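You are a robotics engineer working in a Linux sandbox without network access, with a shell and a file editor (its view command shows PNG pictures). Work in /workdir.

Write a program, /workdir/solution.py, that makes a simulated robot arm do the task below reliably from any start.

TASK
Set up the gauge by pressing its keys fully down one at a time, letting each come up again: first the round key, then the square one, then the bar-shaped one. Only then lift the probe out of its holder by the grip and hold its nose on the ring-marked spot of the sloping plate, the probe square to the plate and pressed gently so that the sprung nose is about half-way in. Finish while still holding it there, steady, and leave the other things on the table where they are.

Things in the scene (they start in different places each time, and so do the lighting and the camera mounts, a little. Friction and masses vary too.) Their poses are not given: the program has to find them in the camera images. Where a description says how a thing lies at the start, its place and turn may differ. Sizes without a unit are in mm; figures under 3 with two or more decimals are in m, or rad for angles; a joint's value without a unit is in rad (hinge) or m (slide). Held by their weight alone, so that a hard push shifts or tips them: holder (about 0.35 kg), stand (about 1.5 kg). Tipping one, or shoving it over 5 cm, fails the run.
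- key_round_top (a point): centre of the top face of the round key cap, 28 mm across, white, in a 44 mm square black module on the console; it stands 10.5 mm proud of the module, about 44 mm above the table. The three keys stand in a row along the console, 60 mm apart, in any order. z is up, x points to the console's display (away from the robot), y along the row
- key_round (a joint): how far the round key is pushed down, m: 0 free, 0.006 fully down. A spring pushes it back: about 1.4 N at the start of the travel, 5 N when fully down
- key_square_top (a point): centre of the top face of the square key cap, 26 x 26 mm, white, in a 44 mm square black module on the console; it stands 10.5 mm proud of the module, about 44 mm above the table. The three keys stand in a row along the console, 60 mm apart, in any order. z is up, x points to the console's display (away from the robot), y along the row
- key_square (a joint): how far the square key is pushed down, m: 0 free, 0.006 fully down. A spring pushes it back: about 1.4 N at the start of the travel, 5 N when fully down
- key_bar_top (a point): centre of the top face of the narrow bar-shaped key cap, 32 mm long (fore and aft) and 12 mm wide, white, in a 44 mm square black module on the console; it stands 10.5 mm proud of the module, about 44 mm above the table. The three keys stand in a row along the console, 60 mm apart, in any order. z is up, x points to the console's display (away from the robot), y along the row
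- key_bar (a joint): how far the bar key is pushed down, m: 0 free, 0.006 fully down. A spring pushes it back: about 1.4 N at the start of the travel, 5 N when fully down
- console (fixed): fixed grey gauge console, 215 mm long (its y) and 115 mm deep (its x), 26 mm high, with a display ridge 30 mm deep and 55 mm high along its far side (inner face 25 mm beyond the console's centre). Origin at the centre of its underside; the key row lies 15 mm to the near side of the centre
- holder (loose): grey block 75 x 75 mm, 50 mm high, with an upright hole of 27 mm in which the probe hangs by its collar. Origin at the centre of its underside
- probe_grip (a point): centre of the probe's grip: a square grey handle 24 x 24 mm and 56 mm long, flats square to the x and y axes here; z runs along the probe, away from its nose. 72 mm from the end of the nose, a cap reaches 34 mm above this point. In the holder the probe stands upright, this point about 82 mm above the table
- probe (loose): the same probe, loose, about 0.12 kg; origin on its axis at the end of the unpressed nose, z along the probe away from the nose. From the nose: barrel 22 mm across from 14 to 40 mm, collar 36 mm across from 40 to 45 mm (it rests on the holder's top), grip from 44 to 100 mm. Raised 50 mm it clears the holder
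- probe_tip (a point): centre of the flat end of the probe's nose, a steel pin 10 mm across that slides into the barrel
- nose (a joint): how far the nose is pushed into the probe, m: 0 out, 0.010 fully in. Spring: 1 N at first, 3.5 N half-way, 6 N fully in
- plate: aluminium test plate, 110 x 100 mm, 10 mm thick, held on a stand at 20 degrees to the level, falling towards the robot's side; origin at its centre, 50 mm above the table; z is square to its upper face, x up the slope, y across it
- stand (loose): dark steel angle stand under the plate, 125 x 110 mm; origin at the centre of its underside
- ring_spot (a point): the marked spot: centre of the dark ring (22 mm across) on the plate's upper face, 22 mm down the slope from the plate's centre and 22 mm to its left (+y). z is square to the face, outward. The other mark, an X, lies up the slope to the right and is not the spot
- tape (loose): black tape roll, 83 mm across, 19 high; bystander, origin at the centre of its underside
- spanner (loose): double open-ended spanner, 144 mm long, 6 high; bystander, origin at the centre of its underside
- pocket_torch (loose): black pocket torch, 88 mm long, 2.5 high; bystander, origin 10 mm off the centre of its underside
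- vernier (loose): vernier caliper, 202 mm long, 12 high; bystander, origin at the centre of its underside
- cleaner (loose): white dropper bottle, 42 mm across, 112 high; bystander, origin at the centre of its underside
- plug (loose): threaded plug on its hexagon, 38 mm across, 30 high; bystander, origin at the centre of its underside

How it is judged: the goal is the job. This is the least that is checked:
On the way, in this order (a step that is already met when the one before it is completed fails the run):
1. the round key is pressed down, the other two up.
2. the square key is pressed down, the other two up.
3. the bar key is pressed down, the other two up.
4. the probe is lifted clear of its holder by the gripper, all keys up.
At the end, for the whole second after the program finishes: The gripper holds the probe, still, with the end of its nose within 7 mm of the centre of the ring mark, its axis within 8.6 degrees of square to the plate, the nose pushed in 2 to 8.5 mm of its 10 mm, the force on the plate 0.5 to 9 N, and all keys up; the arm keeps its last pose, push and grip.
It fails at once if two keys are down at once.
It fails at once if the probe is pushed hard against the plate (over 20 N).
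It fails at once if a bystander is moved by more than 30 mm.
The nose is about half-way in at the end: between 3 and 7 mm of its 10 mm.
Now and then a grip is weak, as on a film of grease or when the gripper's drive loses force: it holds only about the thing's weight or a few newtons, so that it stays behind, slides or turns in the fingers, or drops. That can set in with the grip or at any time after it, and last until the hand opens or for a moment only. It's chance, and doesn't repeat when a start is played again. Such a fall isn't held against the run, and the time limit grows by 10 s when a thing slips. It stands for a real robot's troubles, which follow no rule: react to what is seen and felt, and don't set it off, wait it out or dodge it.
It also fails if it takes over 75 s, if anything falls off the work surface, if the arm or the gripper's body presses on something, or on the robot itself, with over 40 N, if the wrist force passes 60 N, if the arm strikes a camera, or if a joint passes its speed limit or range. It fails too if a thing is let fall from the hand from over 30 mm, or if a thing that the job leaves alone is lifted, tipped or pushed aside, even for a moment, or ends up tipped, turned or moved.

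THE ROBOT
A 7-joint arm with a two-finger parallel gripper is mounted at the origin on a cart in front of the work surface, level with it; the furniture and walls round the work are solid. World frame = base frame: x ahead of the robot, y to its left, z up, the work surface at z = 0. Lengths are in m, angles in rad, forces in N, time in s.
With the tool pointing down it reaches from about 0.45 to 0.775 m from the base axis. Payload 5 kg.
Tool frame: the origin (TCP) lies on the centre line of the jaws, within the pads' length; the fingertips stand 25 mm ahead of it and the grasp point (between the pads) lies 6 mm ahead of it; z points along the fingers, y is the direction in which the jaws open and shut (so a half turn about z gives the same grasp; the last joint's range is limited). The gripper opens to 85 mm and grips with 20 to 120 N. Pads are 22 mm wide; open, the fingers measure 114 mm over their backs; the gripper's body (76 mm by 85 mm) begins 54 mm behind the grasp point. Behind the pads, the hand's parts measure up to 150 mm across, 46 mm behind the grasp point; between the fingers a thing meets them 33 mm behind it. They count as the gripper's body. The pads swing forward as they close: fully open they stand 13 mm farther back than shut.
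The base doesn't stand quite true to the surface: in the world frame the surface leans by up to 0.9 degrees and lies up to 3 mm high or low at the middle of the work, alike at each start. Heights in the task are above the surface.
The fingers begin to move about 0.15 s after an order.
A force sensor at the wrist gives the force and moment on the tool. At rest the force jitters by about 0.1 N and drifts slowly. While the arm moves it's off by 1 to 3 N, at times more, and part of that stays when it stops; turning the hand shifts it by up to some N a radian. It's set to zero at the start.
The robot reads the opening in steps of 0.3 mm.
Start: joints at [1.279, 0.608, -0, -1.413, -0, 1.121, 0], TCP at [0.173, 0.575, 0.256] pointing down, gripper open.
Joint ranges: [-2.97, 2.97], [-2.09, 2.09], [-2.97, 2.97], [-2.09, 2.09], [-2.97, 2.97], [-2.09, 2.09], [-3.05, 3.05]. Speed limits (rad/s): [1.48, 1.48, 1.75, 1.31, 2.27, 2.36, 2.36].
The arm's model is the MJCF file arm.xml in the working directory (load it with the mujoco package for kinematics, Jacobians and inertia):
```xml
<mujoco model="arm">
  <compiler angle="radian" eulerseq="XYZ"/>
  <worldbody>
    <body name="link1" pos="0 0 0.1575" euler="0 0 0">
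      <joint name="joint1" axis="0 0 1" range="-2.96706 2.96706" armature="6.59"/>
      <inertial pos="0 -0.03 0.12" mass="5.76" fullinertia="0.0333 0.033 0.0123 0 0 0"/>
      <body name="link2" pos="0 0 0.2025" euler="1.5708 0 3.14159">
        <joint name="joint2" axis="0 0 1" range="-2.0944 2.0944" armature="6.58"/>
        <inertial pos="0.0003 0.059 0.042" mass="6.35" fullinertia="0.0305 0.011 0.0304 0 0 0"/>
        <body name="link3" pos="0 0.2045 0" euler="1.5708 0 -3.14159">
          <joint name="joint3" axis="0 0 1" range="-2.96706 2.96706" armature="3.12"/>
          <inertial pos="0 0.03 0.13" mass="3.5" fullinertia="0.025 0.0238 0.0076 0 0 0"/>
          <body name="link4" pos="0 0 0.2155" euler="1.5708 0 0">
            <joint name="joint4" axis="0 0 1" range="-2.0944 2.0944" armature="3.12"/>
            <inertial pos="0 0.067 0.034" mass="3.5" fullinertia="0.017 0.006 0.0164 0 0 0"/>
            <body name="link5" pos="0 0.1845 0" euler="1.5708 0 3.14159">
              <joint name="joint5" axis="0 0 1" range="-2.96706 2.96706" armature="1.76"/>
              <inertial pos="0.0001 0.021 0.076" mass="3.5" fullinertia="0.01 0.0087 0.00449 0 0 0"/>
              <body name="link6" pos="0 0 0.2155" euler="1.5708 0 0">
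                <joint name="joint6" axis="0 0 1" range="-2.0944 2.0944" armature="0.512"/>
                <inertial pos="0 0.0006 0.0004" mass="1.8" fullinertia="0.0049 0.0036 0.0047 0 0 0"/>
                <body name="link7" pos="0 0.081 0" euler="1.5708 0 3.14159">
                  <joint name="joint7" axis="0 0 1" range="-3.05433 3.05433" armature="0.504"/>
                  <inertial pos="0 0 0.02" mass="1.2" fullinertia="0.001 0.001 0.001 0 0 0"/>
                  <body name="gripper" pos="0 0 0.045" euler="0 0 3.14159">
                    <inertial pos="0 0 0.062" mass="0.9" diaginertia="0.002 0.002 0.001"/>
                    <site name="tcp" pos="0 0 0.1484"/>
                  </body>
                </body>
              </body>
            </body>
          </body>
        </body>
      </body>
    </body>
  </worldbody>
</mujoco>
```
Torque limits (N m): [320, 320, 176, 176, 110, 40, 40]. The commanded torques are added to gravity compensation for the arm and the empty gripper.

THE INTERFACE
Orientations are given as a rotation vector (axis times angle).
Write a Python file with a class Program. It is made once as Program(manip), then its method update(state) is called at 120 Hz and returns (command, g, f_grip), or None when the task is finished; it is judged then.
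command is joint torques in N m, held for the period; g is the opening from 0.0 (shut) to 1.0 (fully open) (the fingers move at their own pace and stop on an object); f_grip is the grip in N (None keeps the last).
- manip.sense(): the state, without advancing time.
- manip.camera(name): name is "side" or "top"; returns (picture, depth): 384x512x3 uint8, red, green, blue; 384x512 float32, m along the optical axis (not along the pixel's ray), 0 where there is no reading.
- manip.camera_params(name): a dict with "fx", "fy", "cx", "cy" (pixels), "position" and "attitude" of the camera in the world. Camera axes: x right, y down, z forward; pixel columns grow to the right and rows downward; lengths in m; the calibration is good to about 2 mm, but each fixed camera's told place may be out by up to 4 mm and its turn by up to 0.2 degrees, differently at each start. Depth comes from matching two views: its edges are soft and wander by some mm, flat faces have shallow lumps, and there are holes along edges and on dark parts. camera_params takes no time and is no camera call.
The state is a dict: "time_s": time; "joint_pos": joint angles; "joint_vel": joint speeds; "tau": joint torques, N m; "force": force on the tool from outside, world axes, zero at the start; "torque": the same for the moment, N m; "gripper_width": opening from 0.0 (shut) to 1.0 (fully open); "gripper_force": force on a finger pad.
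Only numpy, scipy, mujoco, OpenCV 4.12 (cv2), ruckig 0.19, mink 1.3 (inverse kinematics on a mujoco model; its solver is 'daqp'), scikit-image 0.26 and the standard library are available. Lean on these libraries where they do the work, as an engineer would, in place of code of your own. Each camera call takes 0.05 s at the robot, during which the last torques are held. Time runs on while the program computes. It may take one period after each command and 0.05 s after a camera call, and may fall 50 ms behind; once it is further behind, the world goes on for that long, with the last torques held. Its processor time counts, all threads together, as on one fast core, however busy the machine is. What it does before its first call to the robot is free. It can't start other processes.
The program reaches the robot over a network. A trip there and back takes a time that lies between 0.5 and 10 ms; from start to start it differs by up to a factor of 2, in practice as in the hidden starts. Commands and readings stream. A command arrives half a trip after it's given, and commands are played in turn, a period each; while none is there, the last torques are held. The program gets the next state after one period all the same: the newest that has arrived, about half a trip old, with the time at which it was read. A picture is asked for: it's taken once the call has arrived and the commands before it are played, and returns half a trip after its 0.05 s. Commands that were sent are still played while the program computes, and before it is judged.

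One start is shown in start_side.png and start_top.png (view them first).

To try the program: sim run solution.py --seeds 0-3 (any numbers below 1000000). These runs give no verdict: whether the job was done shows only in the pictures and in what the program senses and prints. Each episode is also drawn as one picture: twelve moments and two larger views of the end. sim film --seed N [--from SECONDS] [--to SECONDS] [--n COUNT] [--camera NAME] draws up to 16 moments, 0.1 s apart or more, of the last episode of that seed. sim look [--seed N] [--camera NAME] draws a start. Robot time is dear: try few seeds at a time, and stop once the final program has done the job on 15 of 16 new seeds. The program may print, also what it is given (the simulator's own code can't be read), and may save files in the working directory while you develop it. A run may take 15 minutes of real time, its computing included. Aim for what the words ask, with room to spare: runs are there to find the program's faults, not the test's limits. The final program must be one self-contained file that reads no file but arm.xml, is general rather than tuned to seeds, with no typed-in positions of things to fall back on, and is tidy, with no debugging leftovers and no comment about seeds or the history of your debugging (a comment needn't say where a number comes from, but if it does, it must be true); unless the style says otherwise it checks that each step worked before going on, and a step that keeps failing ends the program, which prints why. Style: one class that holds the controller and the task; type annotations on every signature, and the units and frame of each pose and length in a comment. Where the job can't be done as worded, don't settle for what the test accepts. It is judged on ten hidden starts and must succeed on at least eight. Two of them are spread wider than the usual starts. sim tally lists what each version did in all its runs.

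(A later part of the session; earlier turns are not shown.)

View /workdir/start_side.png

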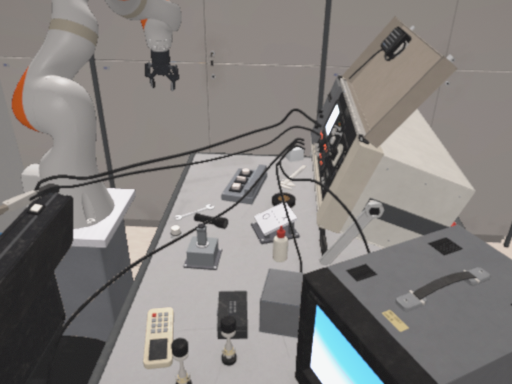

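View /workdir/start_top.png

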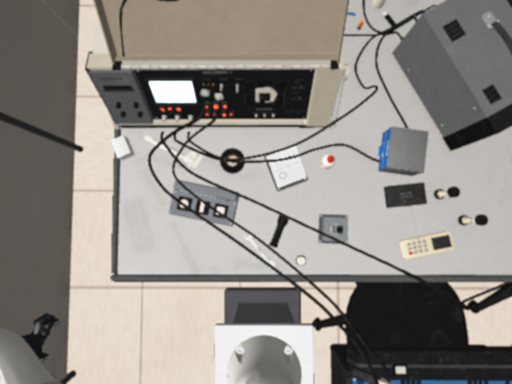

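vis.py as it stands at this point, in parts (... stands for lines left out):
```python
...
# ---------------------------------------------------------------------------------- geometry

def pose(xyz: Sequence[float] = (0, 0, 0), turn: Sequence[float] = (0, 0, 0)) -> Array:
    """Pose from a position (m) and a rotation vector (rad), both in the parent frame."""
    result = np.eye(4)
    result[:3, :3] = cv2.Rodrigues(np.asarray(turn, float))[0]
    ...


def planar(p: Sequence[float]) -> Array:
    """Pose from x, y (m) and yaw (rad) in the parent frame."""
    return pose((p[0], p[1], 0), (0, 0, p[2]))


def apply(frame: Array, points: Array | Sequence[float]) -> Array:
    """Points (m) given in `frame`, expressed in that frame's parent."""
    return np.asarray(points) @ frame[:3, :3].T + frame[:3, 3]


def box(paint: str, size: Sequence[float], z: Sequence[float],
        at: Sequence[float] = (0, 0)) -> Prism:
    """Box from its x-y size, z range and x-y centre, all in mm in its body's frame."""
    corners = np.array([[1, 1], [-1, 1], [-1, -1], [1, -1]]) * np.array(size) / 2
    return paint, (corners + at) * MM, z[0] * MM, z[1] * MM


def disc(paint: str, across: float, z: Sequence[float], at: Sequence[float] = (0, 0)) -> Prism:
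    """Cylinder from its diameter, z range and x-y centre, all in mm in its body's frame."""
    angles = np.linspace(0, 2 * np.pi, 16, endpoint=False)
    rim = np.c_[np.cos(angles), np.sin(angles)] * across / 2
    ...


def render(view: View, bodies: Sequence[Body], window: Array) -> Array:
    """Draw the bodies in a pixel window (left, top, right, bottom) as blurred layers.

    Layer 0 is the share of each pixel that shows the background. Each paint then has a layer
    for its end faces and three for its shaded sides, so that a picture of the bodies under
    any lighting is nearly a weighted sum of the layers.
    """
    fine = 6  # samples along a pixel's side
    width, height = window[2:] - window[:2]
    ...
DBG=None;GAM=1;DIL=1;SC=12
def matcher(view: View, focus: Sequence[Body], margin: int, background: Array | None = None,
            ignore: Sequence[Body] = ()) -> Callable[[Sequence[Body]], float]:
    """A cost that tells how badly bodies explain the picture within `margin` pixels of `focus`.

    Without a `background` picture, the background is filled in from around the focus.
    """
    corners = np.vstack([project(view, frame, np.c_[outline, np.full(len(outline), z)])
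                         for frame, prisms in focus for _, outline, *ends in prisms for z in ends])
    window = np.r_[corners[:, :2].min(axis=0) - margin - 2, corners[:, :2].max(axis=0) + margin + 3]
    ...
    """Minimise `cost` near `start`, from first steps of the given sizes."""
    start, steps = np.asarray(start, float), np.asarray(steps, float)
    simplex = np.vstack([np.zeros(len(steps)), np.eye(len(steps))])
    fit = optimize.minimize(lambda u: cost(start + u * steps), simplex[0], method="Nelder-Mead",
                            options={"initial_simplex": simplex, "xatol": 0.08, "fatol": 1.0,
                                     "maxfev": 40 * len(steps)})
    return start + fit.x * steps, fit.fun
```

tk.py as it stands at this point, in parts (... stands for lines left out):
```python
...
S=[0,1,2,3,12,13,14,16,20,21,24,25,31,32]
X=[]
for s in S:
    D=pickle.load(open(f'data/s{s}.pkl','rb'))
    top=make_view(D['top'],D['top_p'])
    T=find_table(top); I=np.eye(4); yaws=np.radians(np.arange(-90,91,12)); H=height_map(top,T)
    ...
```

```bash
cd /workdir; cat > solution.py <<'E'
"""Press the gauge's three keys in order, then hold the probe's nose on the plate's ring.

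The things are found by fitting their known shapes to the depth and grey pictures. Three light
touches on the fixed console remove the cameras' mounting error. Keys and nose are pressed by
feel, and the side camera checks how the probe sits in the fingers.

Units are m, rad, s and N unless a comment says mm. A pose is a 4x4 matrix in the world (robot
base) frame unless its comment names another frame.
"""
from __future__ import annotations

import itertools
from typing import Any, Callable, Generator, Iterator, Sequence

import cv2
import mink
import mujoco
import numpy as np
from ruckig import InputParameter, Ruckig, Trajectory
from scipy import interpolate, ndimage, optimize
from scipy.spatial.transform import Rotation

Array = np.ndarray
View = dict[str, Any]  # "grey" picture, "points" (m, camera frame), "lens" matrix, camera "pose"
Prism = tuple[str, Array, float, float]  # paint, convex x-y outline, low z, high z (m, body frame)
Body = tuple[Array, Sequence[Prism]]  # pose, and prisms listed from the back to the front
Step = Generator[None, None, Any]  # a part of the task; it yields once a control period

MM = 1e-3
PERIOD = 1 / 120  # s


# ------------------------------------------------------------------------------------ geometry

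def pose(xyz: Sequence[float] = (0, 0, 0), turn: Sequence[float] = (0, 0, 0)) -> Array:
    """Pose from a position (m) and a rotation vector (rad), both in the parent frame."""
    result = np.eye(4)
    result[:3, :3] = cv2.Rodrigues(np.asarray(turn, float))[0]
    result[:3, 3] = xyz
    return result


def planar(place: Sequence[float]) -> Array:
    """Pose from x, y (m) and yaw (rad) in the parent frame."""
    return pose((place[0], place[1], 0), (0, 0, place[2]))


def raised(frame: Array, height: float) -> Array:
    """The pose moved up the world's z by `height` (m)."""
    return pose((0, 0, height)) @ frame


def apply(frame: Array, points: Array | Sequence[float]) -> Array:
    """Points (m) given in `frame`, expressed in that frame's parent."""
    return np.asarray(points) @ frame[:3, :3].T + frame[:3, 3]


def difference(a: Array, b: Array) -> tuple[float, float]:
    """Distance (m) and angle (rad) between two poses in the same frame."""
    return (float(np.linalg.norm(a[:3, 3] - b[:3, 3])),
            float(Rotation.from_matrix(a[:3, :3].T @ b[:3, :3]).magnitude()))


def between(start: Array, goal: Array, share: float) -> Array:
    """A pose on the way from start to goal; the way bends round the robot's base axis."""
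    a, b = ([np.hypot(*p[:2, 3]), np.arctan2(p[1, 3], p[0, 3]), p[2, 3]] for p in (start, goal))
    radius, bearing, height = np.add(a, share * np.subtract(b, a))
    turn = Rotation.from_matrix(start[:3, :3].T @ goal[:3, :3]).as_rotvec()
    result = start @ pose(turn=share * turn)
    result[:3, 3] = radius * np.cos(bearing), radius * np.sin(bearing), height
    return result


def box(paint: str, size: Sequence[float], z: Sequence[float],
        at: Sequence[float] = (0, 0)) -> Prism:
    """Box from its x-y size, z range and x-y centre, all in mm in its body's frame."""
    corners = np.array([[1, 1], [-1, 1], [-1, -1], [1, -1]]) * np.array(size) / 2
    return paint, (corners + at) * MM, z[0] * MM, z[1] * MM


def disc(paint: str, across: float, z: Sequence[float], at: Sequence[float] = (0, 0)) -> Prism:
    """Cylinder from its diameter, z range and x-y centre, all in mm in its body's frame."""
    angles = np.linspace(0, 2 * np.pi, 16, endpoint=False)
    rim = np.c_[np.cos(angles), np.sin(angles)] * across / 2
    return paint, (rim + at) * MM, z[0] * MM, z[1] * MM


# The things' shapes: mm, each in its own frame as the task describes it.
KEY_ORDER = ("round", "square", "bar")
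KEY_SLOTS = ((-15, -60), (-15, 0), (-15, 60))
KEY_TOP, KEY_TRAVEL, RIDGE_TOP = 44, 6, 55
MODULES = [box("module", (44, 44), (26, 33.5), slot) for slot in KEY_SLOTS]
CONSOLE = [box("case", (115, 215), (0, 26)), box("ridge", (30, 215), (26, RIDGE_TOP), (40, 0)),
           *MODULES]
HOLDER = [box("foot", (95, 95), (0, 4)), box("block", (75, 75), (4, 50))]
PROBE = [disc("nose", 10, (0, 14)), disc("barrel", 22, (14, 40)), disc("collar", 36, (40, 45)),
         box("grip", (24, 24), (45, 100)), disc("cap", 20, (100, 106))]
HANDLE = PROBE[2:]  # what shows of the probe in its holder
STAND = [box("stand", (125, 110), (0, 6))]
PLATE = [box("plate", (110, 100), (-5, 5)), disc("ring", 22, (5, 5), (-22, 22)),
         disc("plate", 18, (5, 5), (-22, 22))]
PLATE_ON_STAND = pose((0, 0, 0.050), (0, -np.radians(20), 0))  # m, stand frame
RING_ON_PLATE = pose((-0.022, 0.022, 0.005))  # m, plate frame
PROBE_IN_HOLDER = pose((0, 0, 0.010))  # m, holder frame
NOSE_PRELOAD, NOSE_RATE, NOSE_FORCE = 1.0, 500.0, 3.5  # N, N/m, and N when half-way in

# The hand: mm, tool frame.
WRIST = [box("hand", (40, 120), (-40, -12)), box("hand", (76, 150), (-75, -40)),
         box("hand", (85, 85), (-150, -75)), box("hand", (140, 140), (-340, -150))]
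FINGERTIP, GRASP_POINT = 25 * MM, 6 * MM  # m along the tool's z
POINT_DOWN = pose(turn=(np.pi, 0, 0))  # turns the tool's z against its parent frame's z
# Where the middle of the shut fingertips is when they touch the ridge 10 mm below its top,
# with the jaws along the console's x: mm, console frame.
RIDGE_BACK_TOUCH, RIDGE_END_TOUCH = 67.5, 113.4


def key_caps(names: Sequence[str]) -> list[Prism]:
    """The three caps in the console frame, for the keys' names in slot order."""
    z = (33.5, KEY_TOP)  # mm
    return [disc("key", 28, z, slot) if name == "round" else
            box("key", (26, 26) if name == "square" else (32, 12), z, slot)
            for name, slot in zip(names, KEY_SLOTS)]


def hand(opening: float) -> list[Prism]:
    """The hand in the tool frame, with its jaws `opening` (m) apart."""
    y = opening / MM / 2 + 6.5  # mm
    return [*WRIST, *(box("hand", (22, 13), (-20, 25), (0, side * y)) for side in (-1, 1))]


def in_hand(lean: float, along: float, across: float) -> Array:
    """The probe's pose in the tool frame, with the jaws along the probe's y.

    The hand leans from the probe's z towards its x by `lean` (rad); the grasp point lies at
    z = `along` and x = `across` (m, probe frame).
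    """
    tool = pose((across, 0, along), (0, lean, 0)) @ POINT_DOWN @ pose((0, 0, -GRASP_POINT))
    return np.linalg.inv(tool)


def stand_bodies(stand: Array) -> list[Body]:
    """The stand at the given pose, with the plate on it."""
    return [(stand, STAND), (stand @ PLATE_ON_STAND, PLATE)]


# ---------------------------------------------------------------------------- finding by depth

CELL = 4 * MM  # m, side of a height map's cell
MAP_REACH = 0.96  # m from the base axis that a height map covers
THING_CEILING = 0.135  # m above the table; nothing that the job needs stands higher


def make_view(frames: Sequence[tuple[Array, Array]], params: dict[str, Any], shift: Array) -> View:
    """Merge (picture, depth) frames of a camera whose told place is off by `shift` (m, world)."""
    depths = np.array([depth for _, depth in frames])
    reads = (depths > 0).sum(axis=0)
    depth = np.where(2 * reads >= len(frames), depths.sum(axis=0) / np.maximum(reads, 1), np.nan)
    lens = np.array([[params["fx"], 0, params["cx"]], [0, params["fy"], params["cy"]], [0, 0, 1]])
    rows, cols = np.indices(depth.shape)
    rays = np.dstack([cols, rows, np.ones_like(rows)]) @ np.linalg.inv(lens).T
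    grey = np.mean([cv2.cvtColor(picture, cv2.COLOR_RGB2GRAY) for picture, _ in frames], axis=0)
    return {"grey": grey, "points": rays * depth[..., None], "lens": lens,
            "pose": pose(params["position"] + shift, params["attitude"])}


def cloud(view: View, frame: Array) -> Array:
    """The view's depth points (m) in `frame`, those ahead of the base and in the map's reach."""
    points = apply(np.linalg.inv(frame) @ view["pose"], view["points"].reshape(-1, 3))
    return points[(points[:, 0] > 0.25) & (np.hypot(*points[:, :2].T) < MAP_REACH - CELL)]


def find_table(view: View) -> Array:
    """Pose of the work surface: its origin on the base axis, its z square to the surface."""
    points = cloud(view, np.eye(4))[::3]
    points = points[abs(points[:, 2]) < 0.02]
    terms = np.c_[points[:, :2], np.ones(len(points))]
    fit = optimize.least_squares(lambda p: terms @ p - points[:, 2], np.zeros(3),
                                 jac=lambda p: terms, loss="cauchy", f_scale=2 * MM).x
    return pose((0, 0, fit[2]), (fit[1], -fit[0], 0))


def cells(points: Array) -> Array:
    """Row and column in a height map of points (m, table frame)."""
    return (points[..., :2] + (0, MAP_REACH)) / CELL


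def height_map(view: View, table: Array, ceiling: float) -> Array:
    """Heights (m) up to `ceiling` (m) over the table frame's x-y cells; NaN where none is seen."""
    points = cloud(view, table)
    points = points[points[:, 2] < ceiling]
    heights = np.full((round(MAP_REACH / CELL), round(2 * MAP_REACH / CELL)), np.nan, np.float32)
    np.fmax.at(heights, tuple(cells(points).round().astype(int).T), points[:, 2])
    return heights


def heights_at(heights: Array, points: Array) -> Array:
    """The map's heights (m) under a list or table of points (m, table frame)."""
    at = np.atleast_3d(cells(points).reshape(-1, points.shape[-2], 2)).astype(np.float32)
    return cv2.remap(heights, at[..., 1], at[..., 0], cv2.INTER_NEAREST).reshape(points.shape[:-1])


def obstacle_map(view: View, table: Array) -> Array:
    """Heights (m, table frame) of everything on the table but the thin hanging cables."""
    heights = ndimage.grey_closing(np.nan_to_num(height_map(view, table, np.inf)), 2)
    heights = ndimage.grey_opening(heights, 5)
    return np.where(heights > 7 * MM, heights, 0)


def relief(bodies: Sequence[Body], half: Sequence[float], step: float) -> Array:
    """Points (m) on the bodies' tops and on the ground round them, away from all edges.

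    They lie `step` (m) apart on a grid of half size `half` (m), in the bodies' parent frame.
    """
    axes = [np.linspace(-h, h, 2 * round(h / step) + 1) for h in half]
    grid = np.array(list(itertools.product(*axes, [0.0])))
    clear = np.ones(len(grid), bool)
    for frame, prisms in bodies:
        for _, outline, _, top in prisms:
            face = apply(frame, np.c_[outline, np.full(len(outline), top)])
            slope = np.linalg.lstsq(np.c_[face[:, :2], np.ones(len(face))], face[:, 2])[0]
            contour = face[:, :2].astype(np.float32)
            inset = np.array([cv2.pointPolygonTest(contour, p[:2], True) for p in grid])
            level = grid[:, :2] @ slope[:2] + slope[2]
            clear &= (abs(inset) > 3 * MM) | (abs(level - grid[:, 2]) < 8 * MM)
            grid[inset > 0, 2] = level[inset > 0]
    return grid[clear]


def search(heights: Array, name: str, shape: Array, max_yaw: float) -> Array:
    """The x, y (m) and yaw (rad), table frame, at which the relief `shape` matches the map."""
    # Small bands of height get more weight a point, so that they are not outvoted.
    _, band, counts = np.unique(shape[:, 2] // 0.02, return_inverse=True, return_counts=True)
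    weights = counts[band] ** -0.5 / np.sqrt(counts).sum()

    def best(places: Array, yaws: Array) -> tuple[Array, float]:
        costs = []
        for yaw in yaws:
            read = heights_at(heights, apply(planar((0, 0, yaw)), shape)[:, :2] + places[:, None])
            error = np.minimum(((read - shape[:, 2]) / 0.015) ** 2, 1)
            costs.append(np.nan_to_num(error, nan=0.4) @ weights)
        i, j = np.unravel_index(np.argmin(costs), np.shape(costs))
        return np.r_[places[j], yaws[i]], costs[i][j]

    # The shape's middle is first tried wherever the map has about its height close by.
    middle = shape[np.linalg.norm(shape[:, :2], axis=1).argmin(), 2]
    likely = ndimage.binary_dilation(abs(heights - middle) < 0.02, iterations=2)
    if not likely.any():
        raise RuntimeError(f"the {name} is not to be seen")
    found, cost = best(np.argwhere(likely[::2, ::2]) * 2 * CELL - (0, MAP_REACH),
                       np.arange(-max_yaw, max_yaw + 0.1, 0.2))
    steps = np.arange(-4, 5)
    for step, turn in ((2 * MM, 0.04), (1 * MM, 0.015)):
        places = found[:2] + step * np.array(list(itertools.product(steps, steps)))
        found, cost = best(places, found[2] + turn * steps)
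    if cost > 0.45:
        raise RuntimeError(f"nothing on the table is shaped like the {name}")
    return found


# -------------------------------------------------------------------------- fitting by picture

def project(view: View, frame: Array, points: Array) -> Array:
    """Column, row (pixels) and depth (m) of points (m) given in `frame`."""
    seen = apply(np.linalg.inv(view["pose"]) @ frame, points) @ view["lens"].T
    seen[:, :2] /= seen[:, 2:]
    return seen


def corners_of(prism: Prism) -> Array:
    """A prism's corners (m, body frame), the low ones first."""
    _, outline, low, high = prism
    return np.c_[np.tile(outline, (2, 1)), np.repeat([low, high], len(outline))]


def render(view: View, bodies: Sequence[Body], window: Array) -> Array:
    """Draw the bodies in a pixel window (left, top, right, bottom) as blurred layers.

    Layer 0 is the share of each pixel that shows the background. Each paint then has a layer
    for its end faces and three for its shaded sides, so that a picture of the bodies under
    any lighting is nearly a weighted sum of the layers.
    """
    fine = 6  # samples along a pixel's side
    width, height = window[2:] - window[:2]
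    faces = np.zeros((height * fine, width * fine), np.uint8)
    paints = list(dict.fromkeys(prism[0] for _, prisms in bodies for prism in prisms))
    shades = np.zeros((256, 1 + 4 * len(paints)), np.float32)
    shades[0, 0] = 1
    count = 1
    for frame, prisms in bodies:
        eye = apply(np.linalg.inv(frame), view["pose"][:3, 3])  # m, body frame
        for prism in prisms:
            paint, outline, low, high = prism
            n, layer = len(outline), 1 + 4 * paints.index(paint)
            pixels = project(view, frame, corners_of(prism))[:, :2] - window[:2]
            pixels = np.round(((pixels + 0.5) * fine - 0.5) * 16).astype(np.int32)
            normals = (np.roll(outline, -1, axis=0) - outline) @ [[0, -1], [1, 0]]
            normals /= np.linalg.norm(normals, axis=1, keepdims=True)
            facing = ((eye[:2] - outline) * normals).sum(axis=1) > 0
            for i in np.flatnonzero(facing & (high > low)):
                j = (i + 1) % n
                cv2.fillConvexPoly(faces, pixels[[i, j, j + n, i + n]], count, shift=4)
                shades[count, layer + 1:layer + 4] = 1, *normals[i]
                count += 1
            if not low <= eye[2] <= high:
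                end = pixels[n:] if eye[2] > high else pixels[:n]
                cv2.fillConvexPoly(faces, end, count, shift=4)
                shades[count, layer] = 1
                count += 1
    pixel = (np.arange(height * fine) // fine)[:, None] * width + np.arange(width * fine) // fine
    cover = np.bincount((pixel * count + faces).ravel(), minlength=height * width * count)
    layers = cover.reshape(height, width, count).astype(np.float32) @ shades[:count] / fine ** 2
    return cv2.GaussianBlur(layers, (5, 5), 0.65).reshape(layers.shape)


def matcher(view: View, focus: Sequence[Body], margin: int, background: Array | None = None,
            ignore: Sequence[Body] = ()) -> Callable[[Sequence[Body]], float]:
    """A cost that tells how badly bodies explain the picture within `margin` pixels of `focus`.

    Pixels on the `ignore` bodies are left out. Without a `background` picture, the background
    is filled in from around the focus.
    """
    corners = np.vstack([project(view, frame, corners_of(prism))
                         for frame, prisms in focus for prism in prisms])
    window = np.r_[corners[:, :2].min(axis=0) - margin - 2, corners[:, :2].max(axis=0) + margin + 3]
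    window = np.clip(window, 0, view["grey"].shape[::-1] * 2).astype(int)
    crop = np.s_[window[1]:window[3], window[0]:window[2]]
    grey = view["grey"][crop]
    region = ndimage.binary_dilation(render(view, focus, window)[..., 0] < 0.5, iterations=margin)
    behind = (cv2.inpaint(grey.astype(np.uint8), region.astype(np.uint8), 2, cv2.INPAINT_NS)
              if background is None else background[crop])
    region &= render(view, ignore, window)[..., 0] > 0.9
    if not region.any():
        raise RuntimeError("the camera's view is blocked")
    # Next to the black cables that hang in front, a pixel may be darker than the bodies are.
    cables = view["points"][crop][..., 2] < corners[:, 2].min() - 0.04
    dimmed = ndimage.binary_dilation(cables, iterations=2)[region]
    light, behind = (grey[region] / 255) ** 2.2, (behind[region] / 255) ** 2.2
    spread = 0.12 * np.sqrt(light + 0.02)

    def cost(bodies: Sequence[Body]) -> float:
        layers = render(view, bodies, window)[region]
        wanted, layers = (light - layers[:, 0] * behind) / spread, layers[:, 1:] / spread[:, None]
        weights = np.ones(len(wanted))
        for _ in range(4):
            weighted = layers.T * weights
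            tones = np.linalg.solve(weighted @ layers + np.eye(len(weighted)), weighted @ wanted)
            error = wanted - layers @ tones
            counted = ~(dimmed & (error < 0))
            weights = counted / (1 + error ** 2)
        return np.log1p(error[counted] ** 2).sum() / len(error)

    return cost


def refine(cost: Callable[[Array], float], start: Sequence[float], steps: Sequence[float]) -> Array:
    """The minimum of `cost` near `start`, sought with first steps of the given sizes."""
    start, steps = np.asarray(start, float), np.asarray(steps, float)
    simplex = np.vstack([np.zeros(len(steps)), np.eye(len(steps))])
    options = {"initial_simplex": simplex, "xatol": 0.08, "fatol": np.inf,
               "maxfev": 40 * len(steps)}
    fit = optimize.minimize(lambda u: cost(start + u * steps), simplex[0], method="Nelder-Mead",
                            options=options)
    return start + fit.x * steps


def find_console(top: View, table: Array, heights: Array) -> tuple[Array, tuple[str, ...]]:
    """The console's pose in the table frame, and its keys' names in slot order."""
    shape = relief([(np.eye(4), CONSOLE + key_caps(["square"] * 3))], (0.066, 0.114), 0.011)
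    place = search(heights, "console", shape, 1.4)
    cost = matcher(top, [(table @ planar(place), MODULES)], 2)

    def mismatch(place: Array, names: Sequence[str]) -> float:
        return cost([(table @ planar(place), CONSOLE + key_caps(names))])

    for step in (2 * MM, 1 * MM):
        names = min(itertools.permutations(KEY_ORDER), key=lambda n: mismatch(place, n))
        place = refine(lambda p: mismatch(p, names), place, (step, step, 10 * step))
    return planar(place), min(itertools.permutations(KEY_ORDER), key=lambda n: mismatch(place, n))


def find_stand(top: View, table: Array, heights: Array) -> Array:
    """The stand's pose in the table frame."""
    place = search(heights, "plate", relief(stand_bodies(np.eye(4)), (0.07, 0.07), 0.01), 1.4)
    cost = matcher(top, stand_bodies(table @ planar(place)), 3)
    return planar(refine(lambda p: cost(stand_bodies(table @ planar(p))), place,
                         (2 * MM, 2 * MM, 0.02)))


def find_holder(top: View, table: Array, heights: Array) -> Array:
    """The pose, in the table frame, of the holder with the probe in it."""
    def bodies(place: Array) -> list[Body]:
        probe = planar((place[0], place[1], place[3])) @ PROBE_IN_HOLDER
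        return [(table @ planar(place), HOLDER), (table @ probe, HANDLE)]

    shape = relief([(np.eye(4), HOLDER), (PROBE_IN_HOLDER, HANDLE)], (0.052, 0.052), 0.0065)
    place = np.r_[search(heights, "holder", shape, 0.8), 0]
    cost = matcher(top, bodies(place), 3)
    return planar(refine(lambda p: cost(bodies(p)), place, (2 * MM, 2 * MM, 0.05, 0.2)))


def find_camera_shift(side: View, bodies: Sequence[Body]) -> Array:
    """The shift (m, world) of the side camera that makes it see the bodies where they are."""
    def moved(slide: Array) -> list[Body]:
        shift = pose(side["pose"][:3, :2] @ slide)
        return [(shift @ frame, prisms) for frame, prisms in bodies]

    cost = matcher(side, bodies, 5)
    slide = min(itertools.product((-8 * MM, 0, 8 * MM), repeat=2), key=lambda s: cost(moved(s)))
    slide = refine(lambda s: cost(moved(s)), slide, (3 * MM, 3 * MM))
    cost = matcher(side, moved(slide), 2)
    return -side["pose"][:3, :2] @ refine(lambda s: cost(moved(s)), slide, (MM, MM))


def find_seated_probe(views: Sequence[View], holder: Array) -> Array:
    """Pose of the probe in the holder at pose `holder`, with its x near the outward direction."""
    def probe(place: Sequence[float]) -> Array:
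        return holder @ planar(place) @ PROBE_IN_HOLDER

    costs = [matcher(view, [(probe((0, 0, 0)), HANDLE)], 2) for view in views]

    def mismatch(place: Sequence[float]) -> float:
        return sum(cost([(holder, HOLDER), (probe(place), HANDLE)]) for cost in costs)

    yaw = min(np.radians(np.arange(-45, 45, 5)), key=lambda yaw: mismatch((0, 0, yaw)))
    x, y, yaw = refine(mismatch, (0, 0, yaw), (MM, MM, 0.05))
    outward = 0.5 * np.arctan2(holder[1, 3], holder[0, 3]) - np.arctan2(holder[1, 0], holder[0, 0])
    return probe((x, y, yaw + np.round((outward - yaw) / (np.pi / 2)) * np.pi / 2))


def find_fallen_probe(top: View, before: View, table: Array, ignore: Sequence[Body]) -> Array:
    """Pose of the probe lying where the view `before` has none; its x points upwards."""
    heights = height_map(top, table, THING_CEILING)
    risen = heights - height_map(before, table, THING_CEILING) > 8 * MM
    blobs, count = ndimage.label(ndimage.binary_opening(ndimage.binary_closing(risen),
                                                        np.ones((3, 3))))
    sizes = np.bincount(blobs.ravel(), minlength=count + 2)[1:]
    if sizes.max() < 25:
        raise RuntimeError("the fallen probe is not to be seen")
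    blob = blobs == sizes.argmax() + 1
    spots = np.argwhere(blob) * CELL - (0, MAP_REACH)  # m, table frame
    centre = spots.mean(axis=0)
    axis = np.linalg.svd(spots - centre, full_matrices=False)[2][0]
    middle, radius = 0.060, 0.012  # m, probe frame: z of the bulk's middle, half the grip

    def probe(place: Sequence[float], level: float, pitch: float) -> Array:
        lying = pose((0, 0, level), (0, -np.pi / 2 - pitch, 0)) @ pose((0, 0, -middle))
        return planar(place) @ lying  # table frame; the yaw is the nose's heading

    level, pitch = np.nanpercentile(heights[blob], 70) - radius, 0.0
    focus = table @ planar((*centre, np.arctan2(axis[1], axis[0])))
    cost = matcher(top, [(focus, [box("probe", (150, 50), (0, level / MM + 18))])], 2,
                   before["grey"], ignore)

    def mismatch(place: Sequence[float]) -> float:
        return cost([(table @ probe(place, level, pitch), PROBE)])

    place = min(((*(centre + axis * slide), np.arctan2(way * axis[1], way * axis[0]) + turn)
                 for way in (-1, 1) for slide in np.arange(-0.02, 0.021, 0.005)
                 for turn in (-0.15, 0, 0.15)), key=mismatch)
    along = np.r_[20:36:3, 52:96:3] * MM  # m, probe frame: on the barrel and on the grip
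    for _ in range(2):
        place = refine(mismatch, place, (2 * MM, 2 * MM, 0.05))
        crest = heights_at(heights, apply(probe(place, level, pitch), np.outer(along, (0, 0, 1))))
        seen = np.isfinite(crest)
        if seen.sum() > 4:
            slope, level = stats.siegelslopes(crest[seen] - radius, middle - along[seen])
            level, pitch = max(level, radius), np.arctan(slope)
    return table @ probe(place, level, pitch)


# ------------------------------------------------------------------------------ arm and task

class Program:
    """Joint-space controller, and the task as a script that it advances once a period."""

    SPEED_LIMITS = np.array([1.48, 1.48, 1.75, 1.31, 2.27, 2.36, 2.36])  # rad/s
    BANDWIDTH = np.array([18, 18, 18, 18, 20, 24, 24])  # rad/s, of each joint's servo
    JAW_RANGE, JAW_OPEN, GRIP_WIDTH = 0.085, 0.050, 0.024  # m
    GRASP_ALONG = 0.080  # m, probe frame: z of the grasp point, so that the cap clears the palm
    CARRY_HEIGHT = 0.125  # m, of the nose above the table
    HOVER, STANDOFF = 0.045, 0.008  # m, of the nose off the plate: to inspect, to start pressing
    TRIES = 4

    def __init__(self, manip: Any) -> None:
        cv2.setNumThreads(1)
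        self.manip = manip
        self.model = mujoco.MjModel.from_xml_path("arm.xml")
        self.model.opt.gravity[:] = 0  # the robot compensates it
        self.data = mujoco.MjData(self.model)
        self.solver = mink.Configuration(self.model)
        self.tool_task = mink.FrameTask("tcp", "site", position_cost=1.0, orientation_cost=0.3)
        self.elbow_task = mink.PostureTask(self.model, cost=[0, 0, 0.02, 0, 0, 0, 0])
        self.elbow_task.set_target(np.zeros(7))

        self.state: dict[str, Any] = {}
        self.tool = np.eye(4)  # measured pose of the tool
        self.wanted = np.zeros((3, 7))  # joint angles, speeds and accelerations to follow
        self.load = np.zeros(7)  # N m, the servo's integral part
        self.coasting = False  # True while the next torques will be held for long
        self.opening, self.grip = self.JAW_RANGE, 60.0  # m, N

        self.camera_shift = {"top": np.zeros(3), "side": np.zeros(3)}  # m, world
        self.first: dict[str, View] = {}  # each camera's view of the untouched scene
        self.table = np.eye(4)  # pose of the work surface
        self.obstacles = np.zeros((1, 1), np.float32)  # height map, m, table frame
        self.console = self.stand = self.holder = np.eye(4)  # poses, table frame
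        self.first_seat = np.eye(4)  # the probe's pose in the first views, table frame
        self.keys: tuple[str, ...] = ()  # names in slot order
        self.hold = np.zeros(3)  # how the probe sits in the fingers: the arguments of in_hand
        self.spin = 0.0  # rad, the probe's turn about the ring's z
        self.script = self._task()

    # Controller

    def update(self, state: dict[str, Any]) -> tuple[Array, float, float] | None:
        """Advance the task by one period; return joint torques (N m), opening and grip (N)."""
        if not self.state:
            self.wanted[0] = state["joint_pos"]
        self.state = state
        self.data.qpos[:], self.data.qvel[:] = state["joint_pos"], state["joint_vel"]
        mujoco.mj_forward(self.model, self.data)
        self.tool = self._tool_at(state["joint_pos"])
        try:
            next(self.script)
        except StopIteration:
            return None
        except RuntimeError as reason:
            print(f"Stopped at {state['time_s']:.1f} s: {reason}")
            return None
        return self._torques(), self.opening / self.JAW_RANGE, self.grip

    def _torques(self) -> Array:
        """Computed-torque PID (N m); while coasting, only what carries the steady load."""
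        if self.coasting:
            return self.load.copy()
        angles, speeds, accelerations = self.wanted
        inertia = np.zeros((7, 7))
        for column, unit in zip(inertia, np.eye(7)):
            mujoco.mj_mulM(self.model, self.data, column, unit)
        spring = inertia @ (self.BANDWIDTH ** 2 * (angles - self.data.qpos))
        self.load += 5 * PERIOD * spring
        damping = 1.7 * self.BANDWIDTH * (speeds - self.data.qvel)
        return inertia @ (accelerations + damping) + spring + self.load + self.data.qfrc_bias

    def _tool_at(self, angles: Array) -> Array:
        """The tool's pose at the given joint angles (rad)."""
        self.solver.update(angles)
        return self.solver.get_transform_frame_to_world("tcp", "site").as_matrix()

    def _route(self, angles: Array, goal: Array) -> Array | None:
        """Joint angles (rad) at even steps from `angles` to the tool pose `goal`, if in reach."""
        start = self._tool_at(angles)
        distance, angle = difference(start, goal)
        knots = [angles]
        for share in np.linspace(0, 1, 3 + int(distance / 0.05 + angle / 0.2))[1:]:
            self.tool_task.set_target(mink.SE3.from_matrix(between(start, goal, share)))
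            for _ in range(8):
                step = mink.solve_ik(self.solver, [self.tool_task, self.elbow_task], 1.0, "daqp",
                                     damping=1e-6, limits=[])
                self.solver.integrate_inplace(step, 1.0)
                if abs(step).max() < 2e-3:
                    break
            knots.append(self.solver.q.copy())
            near_limit = (abs(knots[-1]) > self.model.jnt_range[:, 1] - 0.03).any()
            if abs(step).max() >= 2e-3 or near_limit or abs(knots[-1] - knots[-2]).max() > 0.6:
                return None
        return np.array(knots)

    def _feasible(self, goals: Sequence[Array]) -> bool:
        """Whether the arm can pass through these tool poses, its wrist well bent at each."""
        angles = self.wanted[0]
        for goal in goals:
            knots = self._route(angles, goal)
            if knots is None or knots[-1, 5] < 0.25 or knots[-1, 3] < -2.02:
                return False
            angles = knots[-1]
        return True

    def _clearance(self, tool: Array, parts: Sequence[Prism]) -> float:
        """Least height (m) above the obstacle map of these boxes (tool frame) at pose `tool`."""
        spans = [(corners.min(axis=0), corners.max(axis=0)) for corners in map(corners_of, parts)]
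        shares = np.array(list(itertools.product(np.linspace(0, 1, 7), repeat=3)))
        points = np.vstack([low + shares * (high - low) for low, high in spans])
        points = apply(np.linalg.inv(self.table) @ tool, points)
        return float((points[:, 2] - heights_at(self.obstacles, points)).min())

    def _path(self, goal: Array, speed: float) -> Iterator[Array]:
        """Joint angles, speeds and accelerations, a set a period, to the tool pose `goal`."""
        knots = self._route(self.wanted[0].copy(), goal)
        if knots is None:
            raise RuntimeError(f"the arm cannot reach {np.round(goal[:3, 3], 3)}")
        distance, angle = difference(self._tool_at(knots[0]), goal)
        length = max(distance, 0.3 * angle, 1e-5)  # m; a turn counts as its arc at 0.3 m
        stations = np.linspace(0, length, len(knots))
        curve = interpolate.CubicSpline(stations, knots)
        strain = (abs(curve(stations, 1)) / self.SPEED_LIMITS).max() + 1e-9  # s/m
        request, timing = InputParameter(1), Trajectory(1)
        request.target_position, request.max_velocity = [length], [min(speed, 0.7 / strain)]
        request.max_acceleration, request.max_jerk = [min(1.0, 3 / strain)], [8.0]
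        Ruckig(1).calculate(request, timing)
        for time in np.arange(PERIOD, timing.duration + PERIOD, PERIOD):
            (s,), (rate,), (gain,) = timing.at_time(min(time, timing.duration))
            yield np.array([curve(s), curve(s, 1) * rate,
                            curve(s, 2) * rate ** 2 + curve(s, 1) * gain])

    def _move(self, goal: Array, speed: float = 0.4,
              until: Callable[[], bool] = lambda: False) -> Step:
        """Move the tool to the pose `goal` at up to `speed` (m/s); True if `until` stopped it."""
        stopped, rest = False, self.state["force"].copy()
        for self.wanted in self._path(goal, speed):
            yield
            if np.linalg.norm(self.state["force"] - rest) > 40:
                raise RuntimeError("the hand ran into something")
            if stopped := until():
                break
        self.wanted[1:] = 0
        return stopped

    def _shifted(self, offset: Array) -> Array:
        """The commanded tool pose moved by `offset` (m, world)."""
        return pose(offset) @ self._tool_at(self.wanted[0])

    def _wait(self, duration: float) -> Step:
        """Stand still for `duration` (s); return the mean wrist force (N, world) meanwhile."""
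        forces = []
        for _ in range(round(duration / PERIOD)):
            yield
            forces.append(self.state["force"].copy())
        return np.mean(forces, axis=0)

    def _feel(self, direction: Array, reach: float, speed: float, force: float) -> Step:
        """Advance up to `reach` (m) along `direction` (world) until `force` (N) resists.

        Returns whether it did.
        """
        yield from self._wait(0.1)
        rest = yield from self._wait(0.1)
        return (yield from self._move(self._shifted(direction * reach), speed,
                                      lambda: (rest - self.state["force"]) @ direction > force))

    def _set_jaws(self, opening: float) -> Step:
        """Order the opening (m) and wait until the fingers rest; return their gap (m)."""
        self.opening = opening
        yield from self._wait(0.2)
        for _ in range(20):
            before = self._gap()
            yield from self._wait(0.1)
            if abs(self._gap() - before) < 0.5 * MM:
                break
        return self._gap()

    def _gap(self) -> float:
        """The measured gap between the pads (m)."""
        return self.state["gripper_width"] * self.JAW_RANGE

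    def _holding(self) -> bool:
        """Whether something as wide as the probe's grip is between the pads."""
        return -4 * MM < self._gap() - self.GRIP_WIDTH < 10 * MM

    def _look(self, **frames: int) -> Step:
        """Come to rest and return a view from each named camera, merged from that many frames.

        The torques given last are held until the script next yields, so they are quiet ones.
        """
        yield from self._wait(0.25)
        self.coasting = True
        yield
        self.coasting = False
        return [make_view([self.manip.camera(name) for _ in range(count)],
                          self.manip.camera_params(name), self.camera_shift[name])
                for name, count in frames.items()]

    # Task

    def _task(self) -> Step:
        """The whole job; a step that keeps failing raises RuntimeError."""
        yield from self._survey()
        lookout = self._tool_at(self.wanted[0])
        yield from self._calibrate()
        for name in KEY_ORDER:
            yield from self._press_key(name)
        yield from self._move(self._shifted(np.array([0, 0, 0.12])))
        probe = self.table @ self.first_seat
        for _ in range(self.TRIES):
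            if (yield from self._pick(probe)) and (yield from self._measure()):
                print(f"Done at {self.state['time_s']:.1f} s: the nose is held on the ring.")
                return
            probe = yield from self._recover(lookout)
        raise RuntimeError("the probe keeps slipping from the grip")

    def _survey(self) -> Step:
        """Find the table and the things on it, and bring the side camera into line."""
        top, side = yield from self._look(top=5, side=2)
        self.first = {"top": top, "side": side}
        self.table = find_table(top)
        self.obstacles = obstacle_map(top, self.table)
        heights = height_map(top, self.table, THING_CEILING)
        self.console, self.keys = find_console(top, self.table, heights)
        self.stand = find_stand(top, self.table, heights)
        self.holder = find_holder(top, self.table, heights)
        holder = self.table @ self.holder
        self._shift_camera("side", find_camera_shift(
            side, [(holder, HOLDER), (holder @ PROBE_IN_HOLDER, [*HANDLE])]))
        self.first_seat = np.linalg.inv(self.table) @ find_seated_probe((top, side), holder)

    def _shift_camera(self, name: str, shift: Array) -> None:
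        """Correct a camera's place by `shift` (m, world)."""
        self.camera_shift[name] += shift
        self.first[name]["pose"][:3, 3] += shift

    def _over_console(self, x: float, y: float, z: float) -> Array:
        """Tool pose with the shut fingertips at x, y, z (mm, console frame), jaws along its x."""
        tips = pose(np.array([x, y, z]) * MM, (0, 0, np.pi / 2)) @ POINT_DOWN
        return self.table @ self.console @ tips @ pose((0, 0, -FINGERTIP))

    def _tips_on_console(self) -> Array:
        """Measured middle of the shut fingertips (mm, console frame)."""
        return apply(np.linalg.inv(self.table @ self.console) @ self.tool, (0, 0, FINGERTIP)) / MM

    def _calibrate(self) -> Step:
        """Touch the top, an end and the back of the console's ridge to correct the cameras."""
        gap, above, low = 13, RIDGE_TOP + 15, RIDGE_TOP - 10  # mm, console frame
        for end in (1, -1):
            beside = (40, end * (RIDGE_END_TOUCH + gap))
            behind = (RIDGE_BACK_TOUCH + gap, end * 90)
            goals = [self._over_console(*spot, low) for spot in (beside, behind)]
            if self._feasible(goals) and min(self._clearance(goal, WRIST) for goal in goals) > 0:
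                break
        else:
            raise RuntimeError("there is no room to touch the console's ridge")
        self.opening = 0.0
        yield from self._move(self._over_console(40, end * 90, above + 40))
        yield from self._touch_ridge((40, end * 90, above), 2, RIDGE_TOP)
        yield from self._move(self._over_console(*beside, above))
        yield from self._touch_ridge((*beside, low), 1, end * RIDGE_END_TOUCH)
        yield from self._move(self._over_console(behind[0], beside[1], low))
        yield from self._touch_ridge((*behind, low), 0, RIDGE_BACK_TOUCH)
        yield from self._move(self._over_console(*behind, above))

    def _touch_ridge(self, start: Sequence[float], axis: int, expected: float) -> Step:
        """Feel from `start` along one axis for a contact at `expected` (mm, console frame).

        The scene and the cameras are moved by what it is off; the fingers return to `start`.
        """
        unit = (self.table @ self.console)[:3, axis]
        travel = expected - start[axis]  # mm
        for _ in range(self.TRIES):
            yield from self._move(self._over_console(*start))
            felt = yield from self._feel(np.sign(travel) * unit, 2 * abs(travel) * MM, 0.016, 5.0)
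            error = self._tips_on_console()[axis] - expected  # mm
            yield from self._move(self._over_console(*start))
            if felt and abs(error) < abs(travel) - 1:
                self.table = pose(unit * error * MM) @ self.table
                for name in self.camera_shift:
                    self._shift_camera(name, unit * error * MM)
                return
        raise RuntimeError("the console's ridge is not where the camera shows it")

    def _press_key(self, name: str) -> Step:
        """Push one key against its stop, check how deep it went, and let it come up."""
        slot = KEY_SLOTS[self.keys.index(name)]
        above = self._over_console(*slot, RIDGE_TOP + 12)
        yield from self._move(above)
        for _ in range(self.TRIES):
            yield from self._move(self._over_console(*slot, KEY_TOP + 4))
            felt = yield from self._feel(-self.table[:3, 2], 0.014, 0.014, 9.0)
            yield from self._wait(0.25)
            depth = KEY_TOP - self._tips_on_console()[2]  # mm
            yield from self._move(above)
            if felt and abs(depth - KEY_TRAVEL) < 1.5:
                return
        raise RuntimeError(f"the {name} key does not go fully down")

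    def _off_ring(self, distance: float) -> Array:
        """Tool pose that holds the probe square to the plate, `distance` (m) off the ring."""
        ring = self.table @ self.stand @ PLATE_ON_STAND @ RING_ON_PLATE
        return ring @ pose((0, 0, distance), (0, 0, self.spin)) @ np.linalg.inv(in_hand(*self.hold))

    def _carried(self, tool: Array) -> Array:
        """The tool pose moved up or down to bring the held probe's nose to the carrying height."""
        nose = (np.linalg.inv(self.table) @ tool @ in_hand(*self.hold))[2, 3]
        return raised(tool, self.CARRY_HEIGHT - nose)

    def _plan_grasp(self, probe: Array) -> Array:
        """Choose hold and spin so that the probe at pose `probe` can be taken and applied.

        Returns the tool's pose for the grasp. The hand leans on the grip: this keeps the arm in
        reach of a near plate, and above the table when the probe lies on it.
        """
        upright = probe[2, 2] > 0.9
        stand_yaw = np.arctan2(self.stand[1, 0], self.stand[0, 0])
        leans = np.radians((10, 20, 30, 0, -10) if upright else (55, 65, 45, 75, 90))
        spins = np.radians((0,) if upright else (30, 50, 0, 70, -30, -50))
        for lean in leans:
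            for across in (0,) if upright else np.arange(0, 15, 2) * MM:
                self.hold = np.array([lean, self.GRASP_ALONG, across])
                grasp = probe @ np.linalg.inv(in_hand(*self.hold))
                if upright or self._clearance(grasp, hand(self.JAW_OPEN)) > 2 * MM:
                    break
            else:
                continue
            taking = [self._carried(grasp), grasp, self._carried(grasp)]
            if not self._feasible(taking):
                continue
            for self.spin in spins - stand_yaw:
                hover, pressed = self._off_ring(self.HOVER), self._off_ring(-0.01)
                if ((upright or self._clearance(pressed, WRIST) > 5 * MM)
                        and self._feasible([*taking, self._carried(hover), hover, pressed])):
                    return grasp
        raise RuntimeError("no grasp on the probe lets the arm bring it to the ring")

    def _pick(self, probe: Array) -> Step:
        """Take the probe at pose `probe` by its grip and lift it; return whether it came along."""
        yield from self._look()
        grasp = self._plan_grasp(probe)
        self.opening = self.JAW_OPEN
        yield from self._move(self._carried(grasp))
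        for _ in range(self.TRIES):
            yield from self._move(grasp, 0.2)
            yield from self._set_jaws(0.0)
            if not self._holding():
                return False
            if probe[2, 2] < 0.9 or (yield from self._follows(probe, grasp)):
                yield from self._move(self._carried(grasp), 0.2)
                return self._holding()
            print("The probe stays behind in its holder; gripping it again.")
            yield from self._move(grasp, 0.05, lambda: self.state["force"][2] > 8)
            yield from self._set_jaws(self.JAW_OPEN)
        raise RuntimeError("the probe does not come out of its holder")

    def _follows(self, seat: Array, grasp: Array) -> Step:
        """Begin the lift from the tool pose `grasp`, and see whether the probe leaves `seat`."""
        lift = 0.020  # m, which leaves the barrel in the hole
        yield from self._move(raised(grasp, lift), 0.1)
        side, = yield from self._look(side=1)
        cost = matcher(side, [(seat, [disc("probe", 38, (40, 80))])], 2,
                       ignore=[(self.tool, hand(self.GRIP_WIDTH + 2 * MM))])

        def mismatch(rise: float) -> float:
            barrel = disc("barrel", 22, (40 - rise / MM, 40))
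            return cost([(self.table @ self.holder, HOLDER), (raised(seat, rise), [barrel, *HANDLE])])

        rise = min(np.arange(0, lift + 5 * MM, MM), key=mismatch)
        return rise > lift - 5 * MM and self._holding()

    def _inspect(self, nose_in: float) -> Step:
        """Return how the side camera sees the probe held, as in `self.hold`; None if it is gone.

        `nose_in` (m) is how far the nose is taken to be pushed in.
        """
        side, = yield from self._look(side=1)
        if not self._holding():
            return None
        lean, along, across = self.hold
        prisms = [disc("nose", 10, (nose_in / MM, 14)), *PROBE[1:]]
        sweep = [(self.tool @ in_hand(lean + turn, 0.105, across), [box("probe", (30, 30), (0, 95))])
                 for turn in np.linspace(-0.6, 0.6, 5)]
        cost = matcher(side, sweep, 2, self.first["side"]["grey"],
                       [(self.tool, hand(self.GRIP_WIDTH + 2 * MM)),
                        (self.table @ self.first_seat, HANDLE)])

        def mismatch(hold: Sequence[float]) -> float:
            return cost([(self.tool @ in_hand(*hold), prisms)])

        guesses = itertools.product(lean + np.linspace(-0.6, 0.6, 11),
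                                    np.arange(0.068, 0.111, 0.006), [across])
        return refine(mismatch, min([self.hold, *guesses], key=mismatch), (0.05, 2 * MM, 2 * MM))

    def _slipped(self, hold: Array) -> bool:
        """Whether the probe, seen held as `hold`, has left the place that it was taken to have."""
        distance, angle = difference(in_hand(*hold), in_hand(*self.hold))
        return distance > 3.5 * MM or angle > np.radians(4)

    def _measure(self) -> Step:
        """Bring the held probe to the ring and press its nose half-way in; return if it holds."""
        yield from self._move(self._carried(self._off_ring(self.HOVER)))
        failed_presses = 0
        for _ in range(self.TRIES):
            if not self._holding() or failed_presses == 2:
                break
            yield from self._move(self._off_ring(self.HOVER), 0.2)
            hold = yield from self._inspect(0.0)
            if hold is None:
                break
            slipped, self.hold = self._slipped(hold), hold
            if slipped:
                print("The probe has moved in the fingers; aiming anew.")
                self.grip = 120.0
                if not self._feasible([self._off_ring(self.HOVER), self._off_ring(-0.01)]):
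                    break
                continue
            if (yield from self._press_nose()):
                return True
            print("The probe did not settle on the ring; trying again.")
            self.grip = 120.0
            failed_presses += 1
        return False

    def _press_nose(self) -> Step:
        """Press until the spring's force says half-way; check it by travel, sight and rest."""
        normal = (self.table @ self.stand @ PLATE_ON_STAND)[:3, 2]
        rest = self.state["force"].copy()
        if (yield from self._move(self._off_ring(self.STANDOFF), 0.05,
                                  lambda: (self.state["force"] - rest) @ normal > 6)):
            return False
        yield from self._wait(0.25)
        rest = yield from self._wait(0.25)
        trace: list[tuple[float, float]] = []  # tool's place (m) and force (N) along the normal

        def half_way() -> bool:
            trace.append((self.tool[:3, 3] @ normal, (self.state["force"] - rest) @ normal))
            return np.mean([force for _, force in trace[-8:]]) > NOSE_FORCE - 0.2

        reached = yield from self._move(self._off_ring(-0.012), 0.006, half_way)
        places, forces = np.array(trace).T
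        free = np.flatnonzero(ndimage.median_filter(forces, 9) < 0.6 * NOSE_PRELOAD)
        if not reached or len(free) == 0:
            return False
        touch = places[free[-1]]  # m along the normal: the tool's place as the nose met the plate
        for _ in range(3):
            force = ((yield from self._wait(0.2)) - rest) @ normal
            if abs(force - NOSE_FORCE) < 0.2:
                break
            excess = np.clip((force - NOSE_FORCE) / NOSE_RATE, -1.5 * MM, 1.5 * MM)
            yield from self._move(self._shifted(normal * excess), 0.006)
        hold = yield from self._inspect(0.005)
        yield from self._wait(0.4)
        force = ((yield from self._wait(0.2)) - rest) @ normal
        travel = touch - self.tool[:3, 3] @ normal
        print(f"Nose in by {travel / MM:.1f} mm with {force:.1f} N.")
        return (hold is not None and not self._slipped(hold) and self._holding()
                and abs(force - NOSE_FORCE) < 0.6 and abs(travel - 0.005) < 1.5 * MM)

    def _recover(self, lookout: Array) -> Step:
        """Put a badly held probe back, then look from the tool pose `lookout` for its pose."""
        if self._holding():
            print("The grip does not hold; putting the probe back to take it afresh.")
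            yield from self._put_back()
        else:
            print("The probe is out of the hand; looking for it.")
        yield from self._set_jaws(self.JAW_OPEN)
        yield from self._move(self._shifted(np.array([0, 0, max(0.22 - self.tool[2, 3], 0.01)])))
        yield from self._move(lookout)
        top, side = yield from self._look(top=5, side=1)
        heights = height_map(top, self.table, THING_CEILING)
        self.obstacles = np.minimum(self.obstacles, obstacle_map(top, self.table))
        spots = np.array(list(itertools.product(np.linspace(-0.012, 0.012, 7), repeat=2)))
        if (heights_at(heights, self.holder[:2, 3] + spots) > 0.09).mean() > 0.3:
            self.holder = find_holder(top, self.table, heights)
            return find_seated_probe((top, side), self.table @ self.holder)
        return find_fallen_probe(top, self.first["top"], self.table,
                                 [(self.table @ self.first_seat, HANDLE)])

    def _put_back(self) -> Step:
        """Lower the held probe into its holder."""
        yield from self._move(self._off_ring(self.HOVER), 0.1)
        hold = yield from self._inspect(0.0)
        if hold is None:
            return
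        self.hold = hold
        seated = self.table @ self.first_seat @ np.linalg.inv(in_hand(*self.hold))
        yield from self._move(self._carried(self._off_ring(self.HOVER)))
        yield from self._move(self._carried(seated))
        yield from self._move(raised(seated, 0.045), 0.2)
        yield from self._feel(-self.table[:3, 2], 0.048, 0.03, 4.0)
E
sed -i 's/from scipy import interpolate, ndimage, optimize/from scipy import interpolate, ndimage, optimize, stats/' solution.py
cat > hook.py <<'E'


_Base = Program
import pickle, os
class Program(_Base):
    def __init__(s, m):
        super().__init__(m); s.log=[]; s.looks=[]; s.name='%d'%(m.camera_params('top')['position'][0]*1e6)
        np.set_printoptions(precision=1,suppress=True,linewidth=200); print('id',s.name)
    def update(s, st):
        try: r=super().update(st)
        except Exception:
            import traceback; traceback.print_exc(); print(traceback.format_exc()); r=None
        s.log.append((st['time_s'],'',s._tool_at(s.wanted[0]),s.tool,st['force'].copy(),st['torque'].copy(),st['gripper_width'],st['gripper_force'],st['joint_pos'].copy(),r[0] if r else np.zeros(7)))
        if r is None:
            keep={k:getattr(s,k) for k in('table','console','stand','holder','first_seat','keys','hold','spin','obstacles','camera_shift')}
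            pickle.dump((s.log,(s.looks,keep)),open(f'logs/{s.name}.pkl','wb'))
        return r
    def _look(s, **k):
        v=yield from super()._look(**k)
        if v: s.looks.append((s.state['time_s'],[dict(x,grey=x['grey'].astype(np.float32),points=x['points'].astype(np.float32)) for x in v],s.tool,s.hold.copy()))
        return v
    def _calibrate(s):
        yield from super()._calibrate(); print('t %.1f'%s.state['time_s'],s.keys,'shift',s.camera_shift['top']*1e3,s.camera_shift['side']*1e3,'stand',s.stand[:2,3]*1e3)
    def _wait(s,d):
        r=yield from super()._wait(d)
        if d==0.25 and s.opening==0 and s._gap()<.003 and r[2]>5: print(' key depth %.1f F %.1f'%(44-s._tips_on_console()[2],r[2]),end='')
        return r
    def _set_jaws(s,o):
        g=yield from super()._set_jaws(o); print('\n t %.1f gap %.1f'%(s.state['time_s'],g*1e3),s.state['force'],'hold',s.hold*[57.3,1e3,1e3]); return g
    def _inspect(s,n):
        h=yield from super()._inspect(n)
        if h is not None: print(' t %.1f seen'%s.state['time_s'],h*[57.3,1e3,1e3],'tip diff',(in_hand(*h)-in_hand(*s.hold))[:3,3]*1e3,'gf %.0f'%s.state['gripper_force'])
        return h
E
cat > fake.py <<'E'
# kinematic dry run on stored pictures: checks the code paths up to the first touch
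import pickle,sys,time,numpy as np
from solution import *
np.set_printoptions(precision=1,suppress=True,linewidth=200)
for s in [0,1,2,3,12,13,14,16,20,21,24,25,31,32]:
    D=pickle.load(open(f'data/s{s}.pkl','rb'))
    class M:
        i=0
        def camera(m,n): m.i+=1; return D[n][m.i%len(D[n])]
        def camera_params(m,n): return D[n+'_p']
    p=Program(M()); t=time.process_time()
    for _ in range(60): r=p.update(D['st'])
    t1=time.process_time(); g=p._plan_grasp(p.table@p.first_seat)
    print(s,'%.2f %.2f'%(t1-t,time.process_time()-t1),p.keys,p.camera_shift['side']*1e3,(p.first_seat-p.holder)[:2,3]*1e3,round(np.arctan2(p.first_seat[1,0],p.first_seat[0,0])*57.3),p.hold[0]*57.3,p.opening)
E
mkdir -p logs; OMP_NUM_THREADS=1 python fake.py
```

```text
0 3.53 0.12 ('square', 'round', 'bar') [2.8 0.2 0.2] [-0.8  0.2] -18 10.000736613927508 0.0
1 3.45 0.11 ('round', 'bar', 'square') [-4.5 -0.8 -0.8] [ 0.1 -0.4] -6 10.000736613927508 0.0
2 3.30 0.13 ('bar', 'round', 'square') [ 1.8 -1.  -2. ] [0. 0.] -7 10.000736613927508 0.0
3 3.92 0.13 ('bar', 'square', 'round') [-3.   1.6  3. ] [-0.1 -0.3] -9 10.000736613927508 0.0
12 3.09 0.10 ('round', 'bar', 'square') [ 2.7 -0.4 -1. ] [ 0.1 -0.4] -1 10.000736613927508 0.0
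13 3.63 0.10 ('round', 'square', 'bar') [ 9.4 -0.7 -2.3] [ 0.5 -0.3] 22 10.000736613927508 0.0
14 2.80 0.13 ('bar', 'round', 'square') [1.1 4.  7. ] [ 0.3 -0.5] 9 10.000736613927508 0.0
16 3.13 0.14 ('round', 'bar', 'square') [-6.8 -0.6 -0.1] [ 0.1 -0.2] 12 10.000736613927508 0.0
20 3.22 0.14 ('bar', 'round', 'square') [-3.2  3.9  7. ] [-0.1 -0.4] 3 10.000736613927508 0.0
21 3.22 0.12 ('bar', 'square', 'round') [5.9 3.  4.8] [ 0.1 -0.1] -6 10.000736613927508 0.0
24 3.41 0.13 ('round', 'square', 'bar') [-2.9  0.7  1.6] [-0.1  0.6] 2 10.000736613927508 0.0
25 3.94 0.13 ('bar', 'round', 'square') [-4.4 -4.2 -6.7] [-0.1  0. ] -5 10.000736613927508 0.0
31 3.49 0.11 ('bar', 'square', 'round') [7.7 0.6 0.4] [-0.1 -0.4] 12 10.000736613927508 0.0
32 3.24 0.15 ('bar', 'round', 'square') [2.5 1.2 1.8] [0. 0.] 10 10.000736613927508 0.0
```

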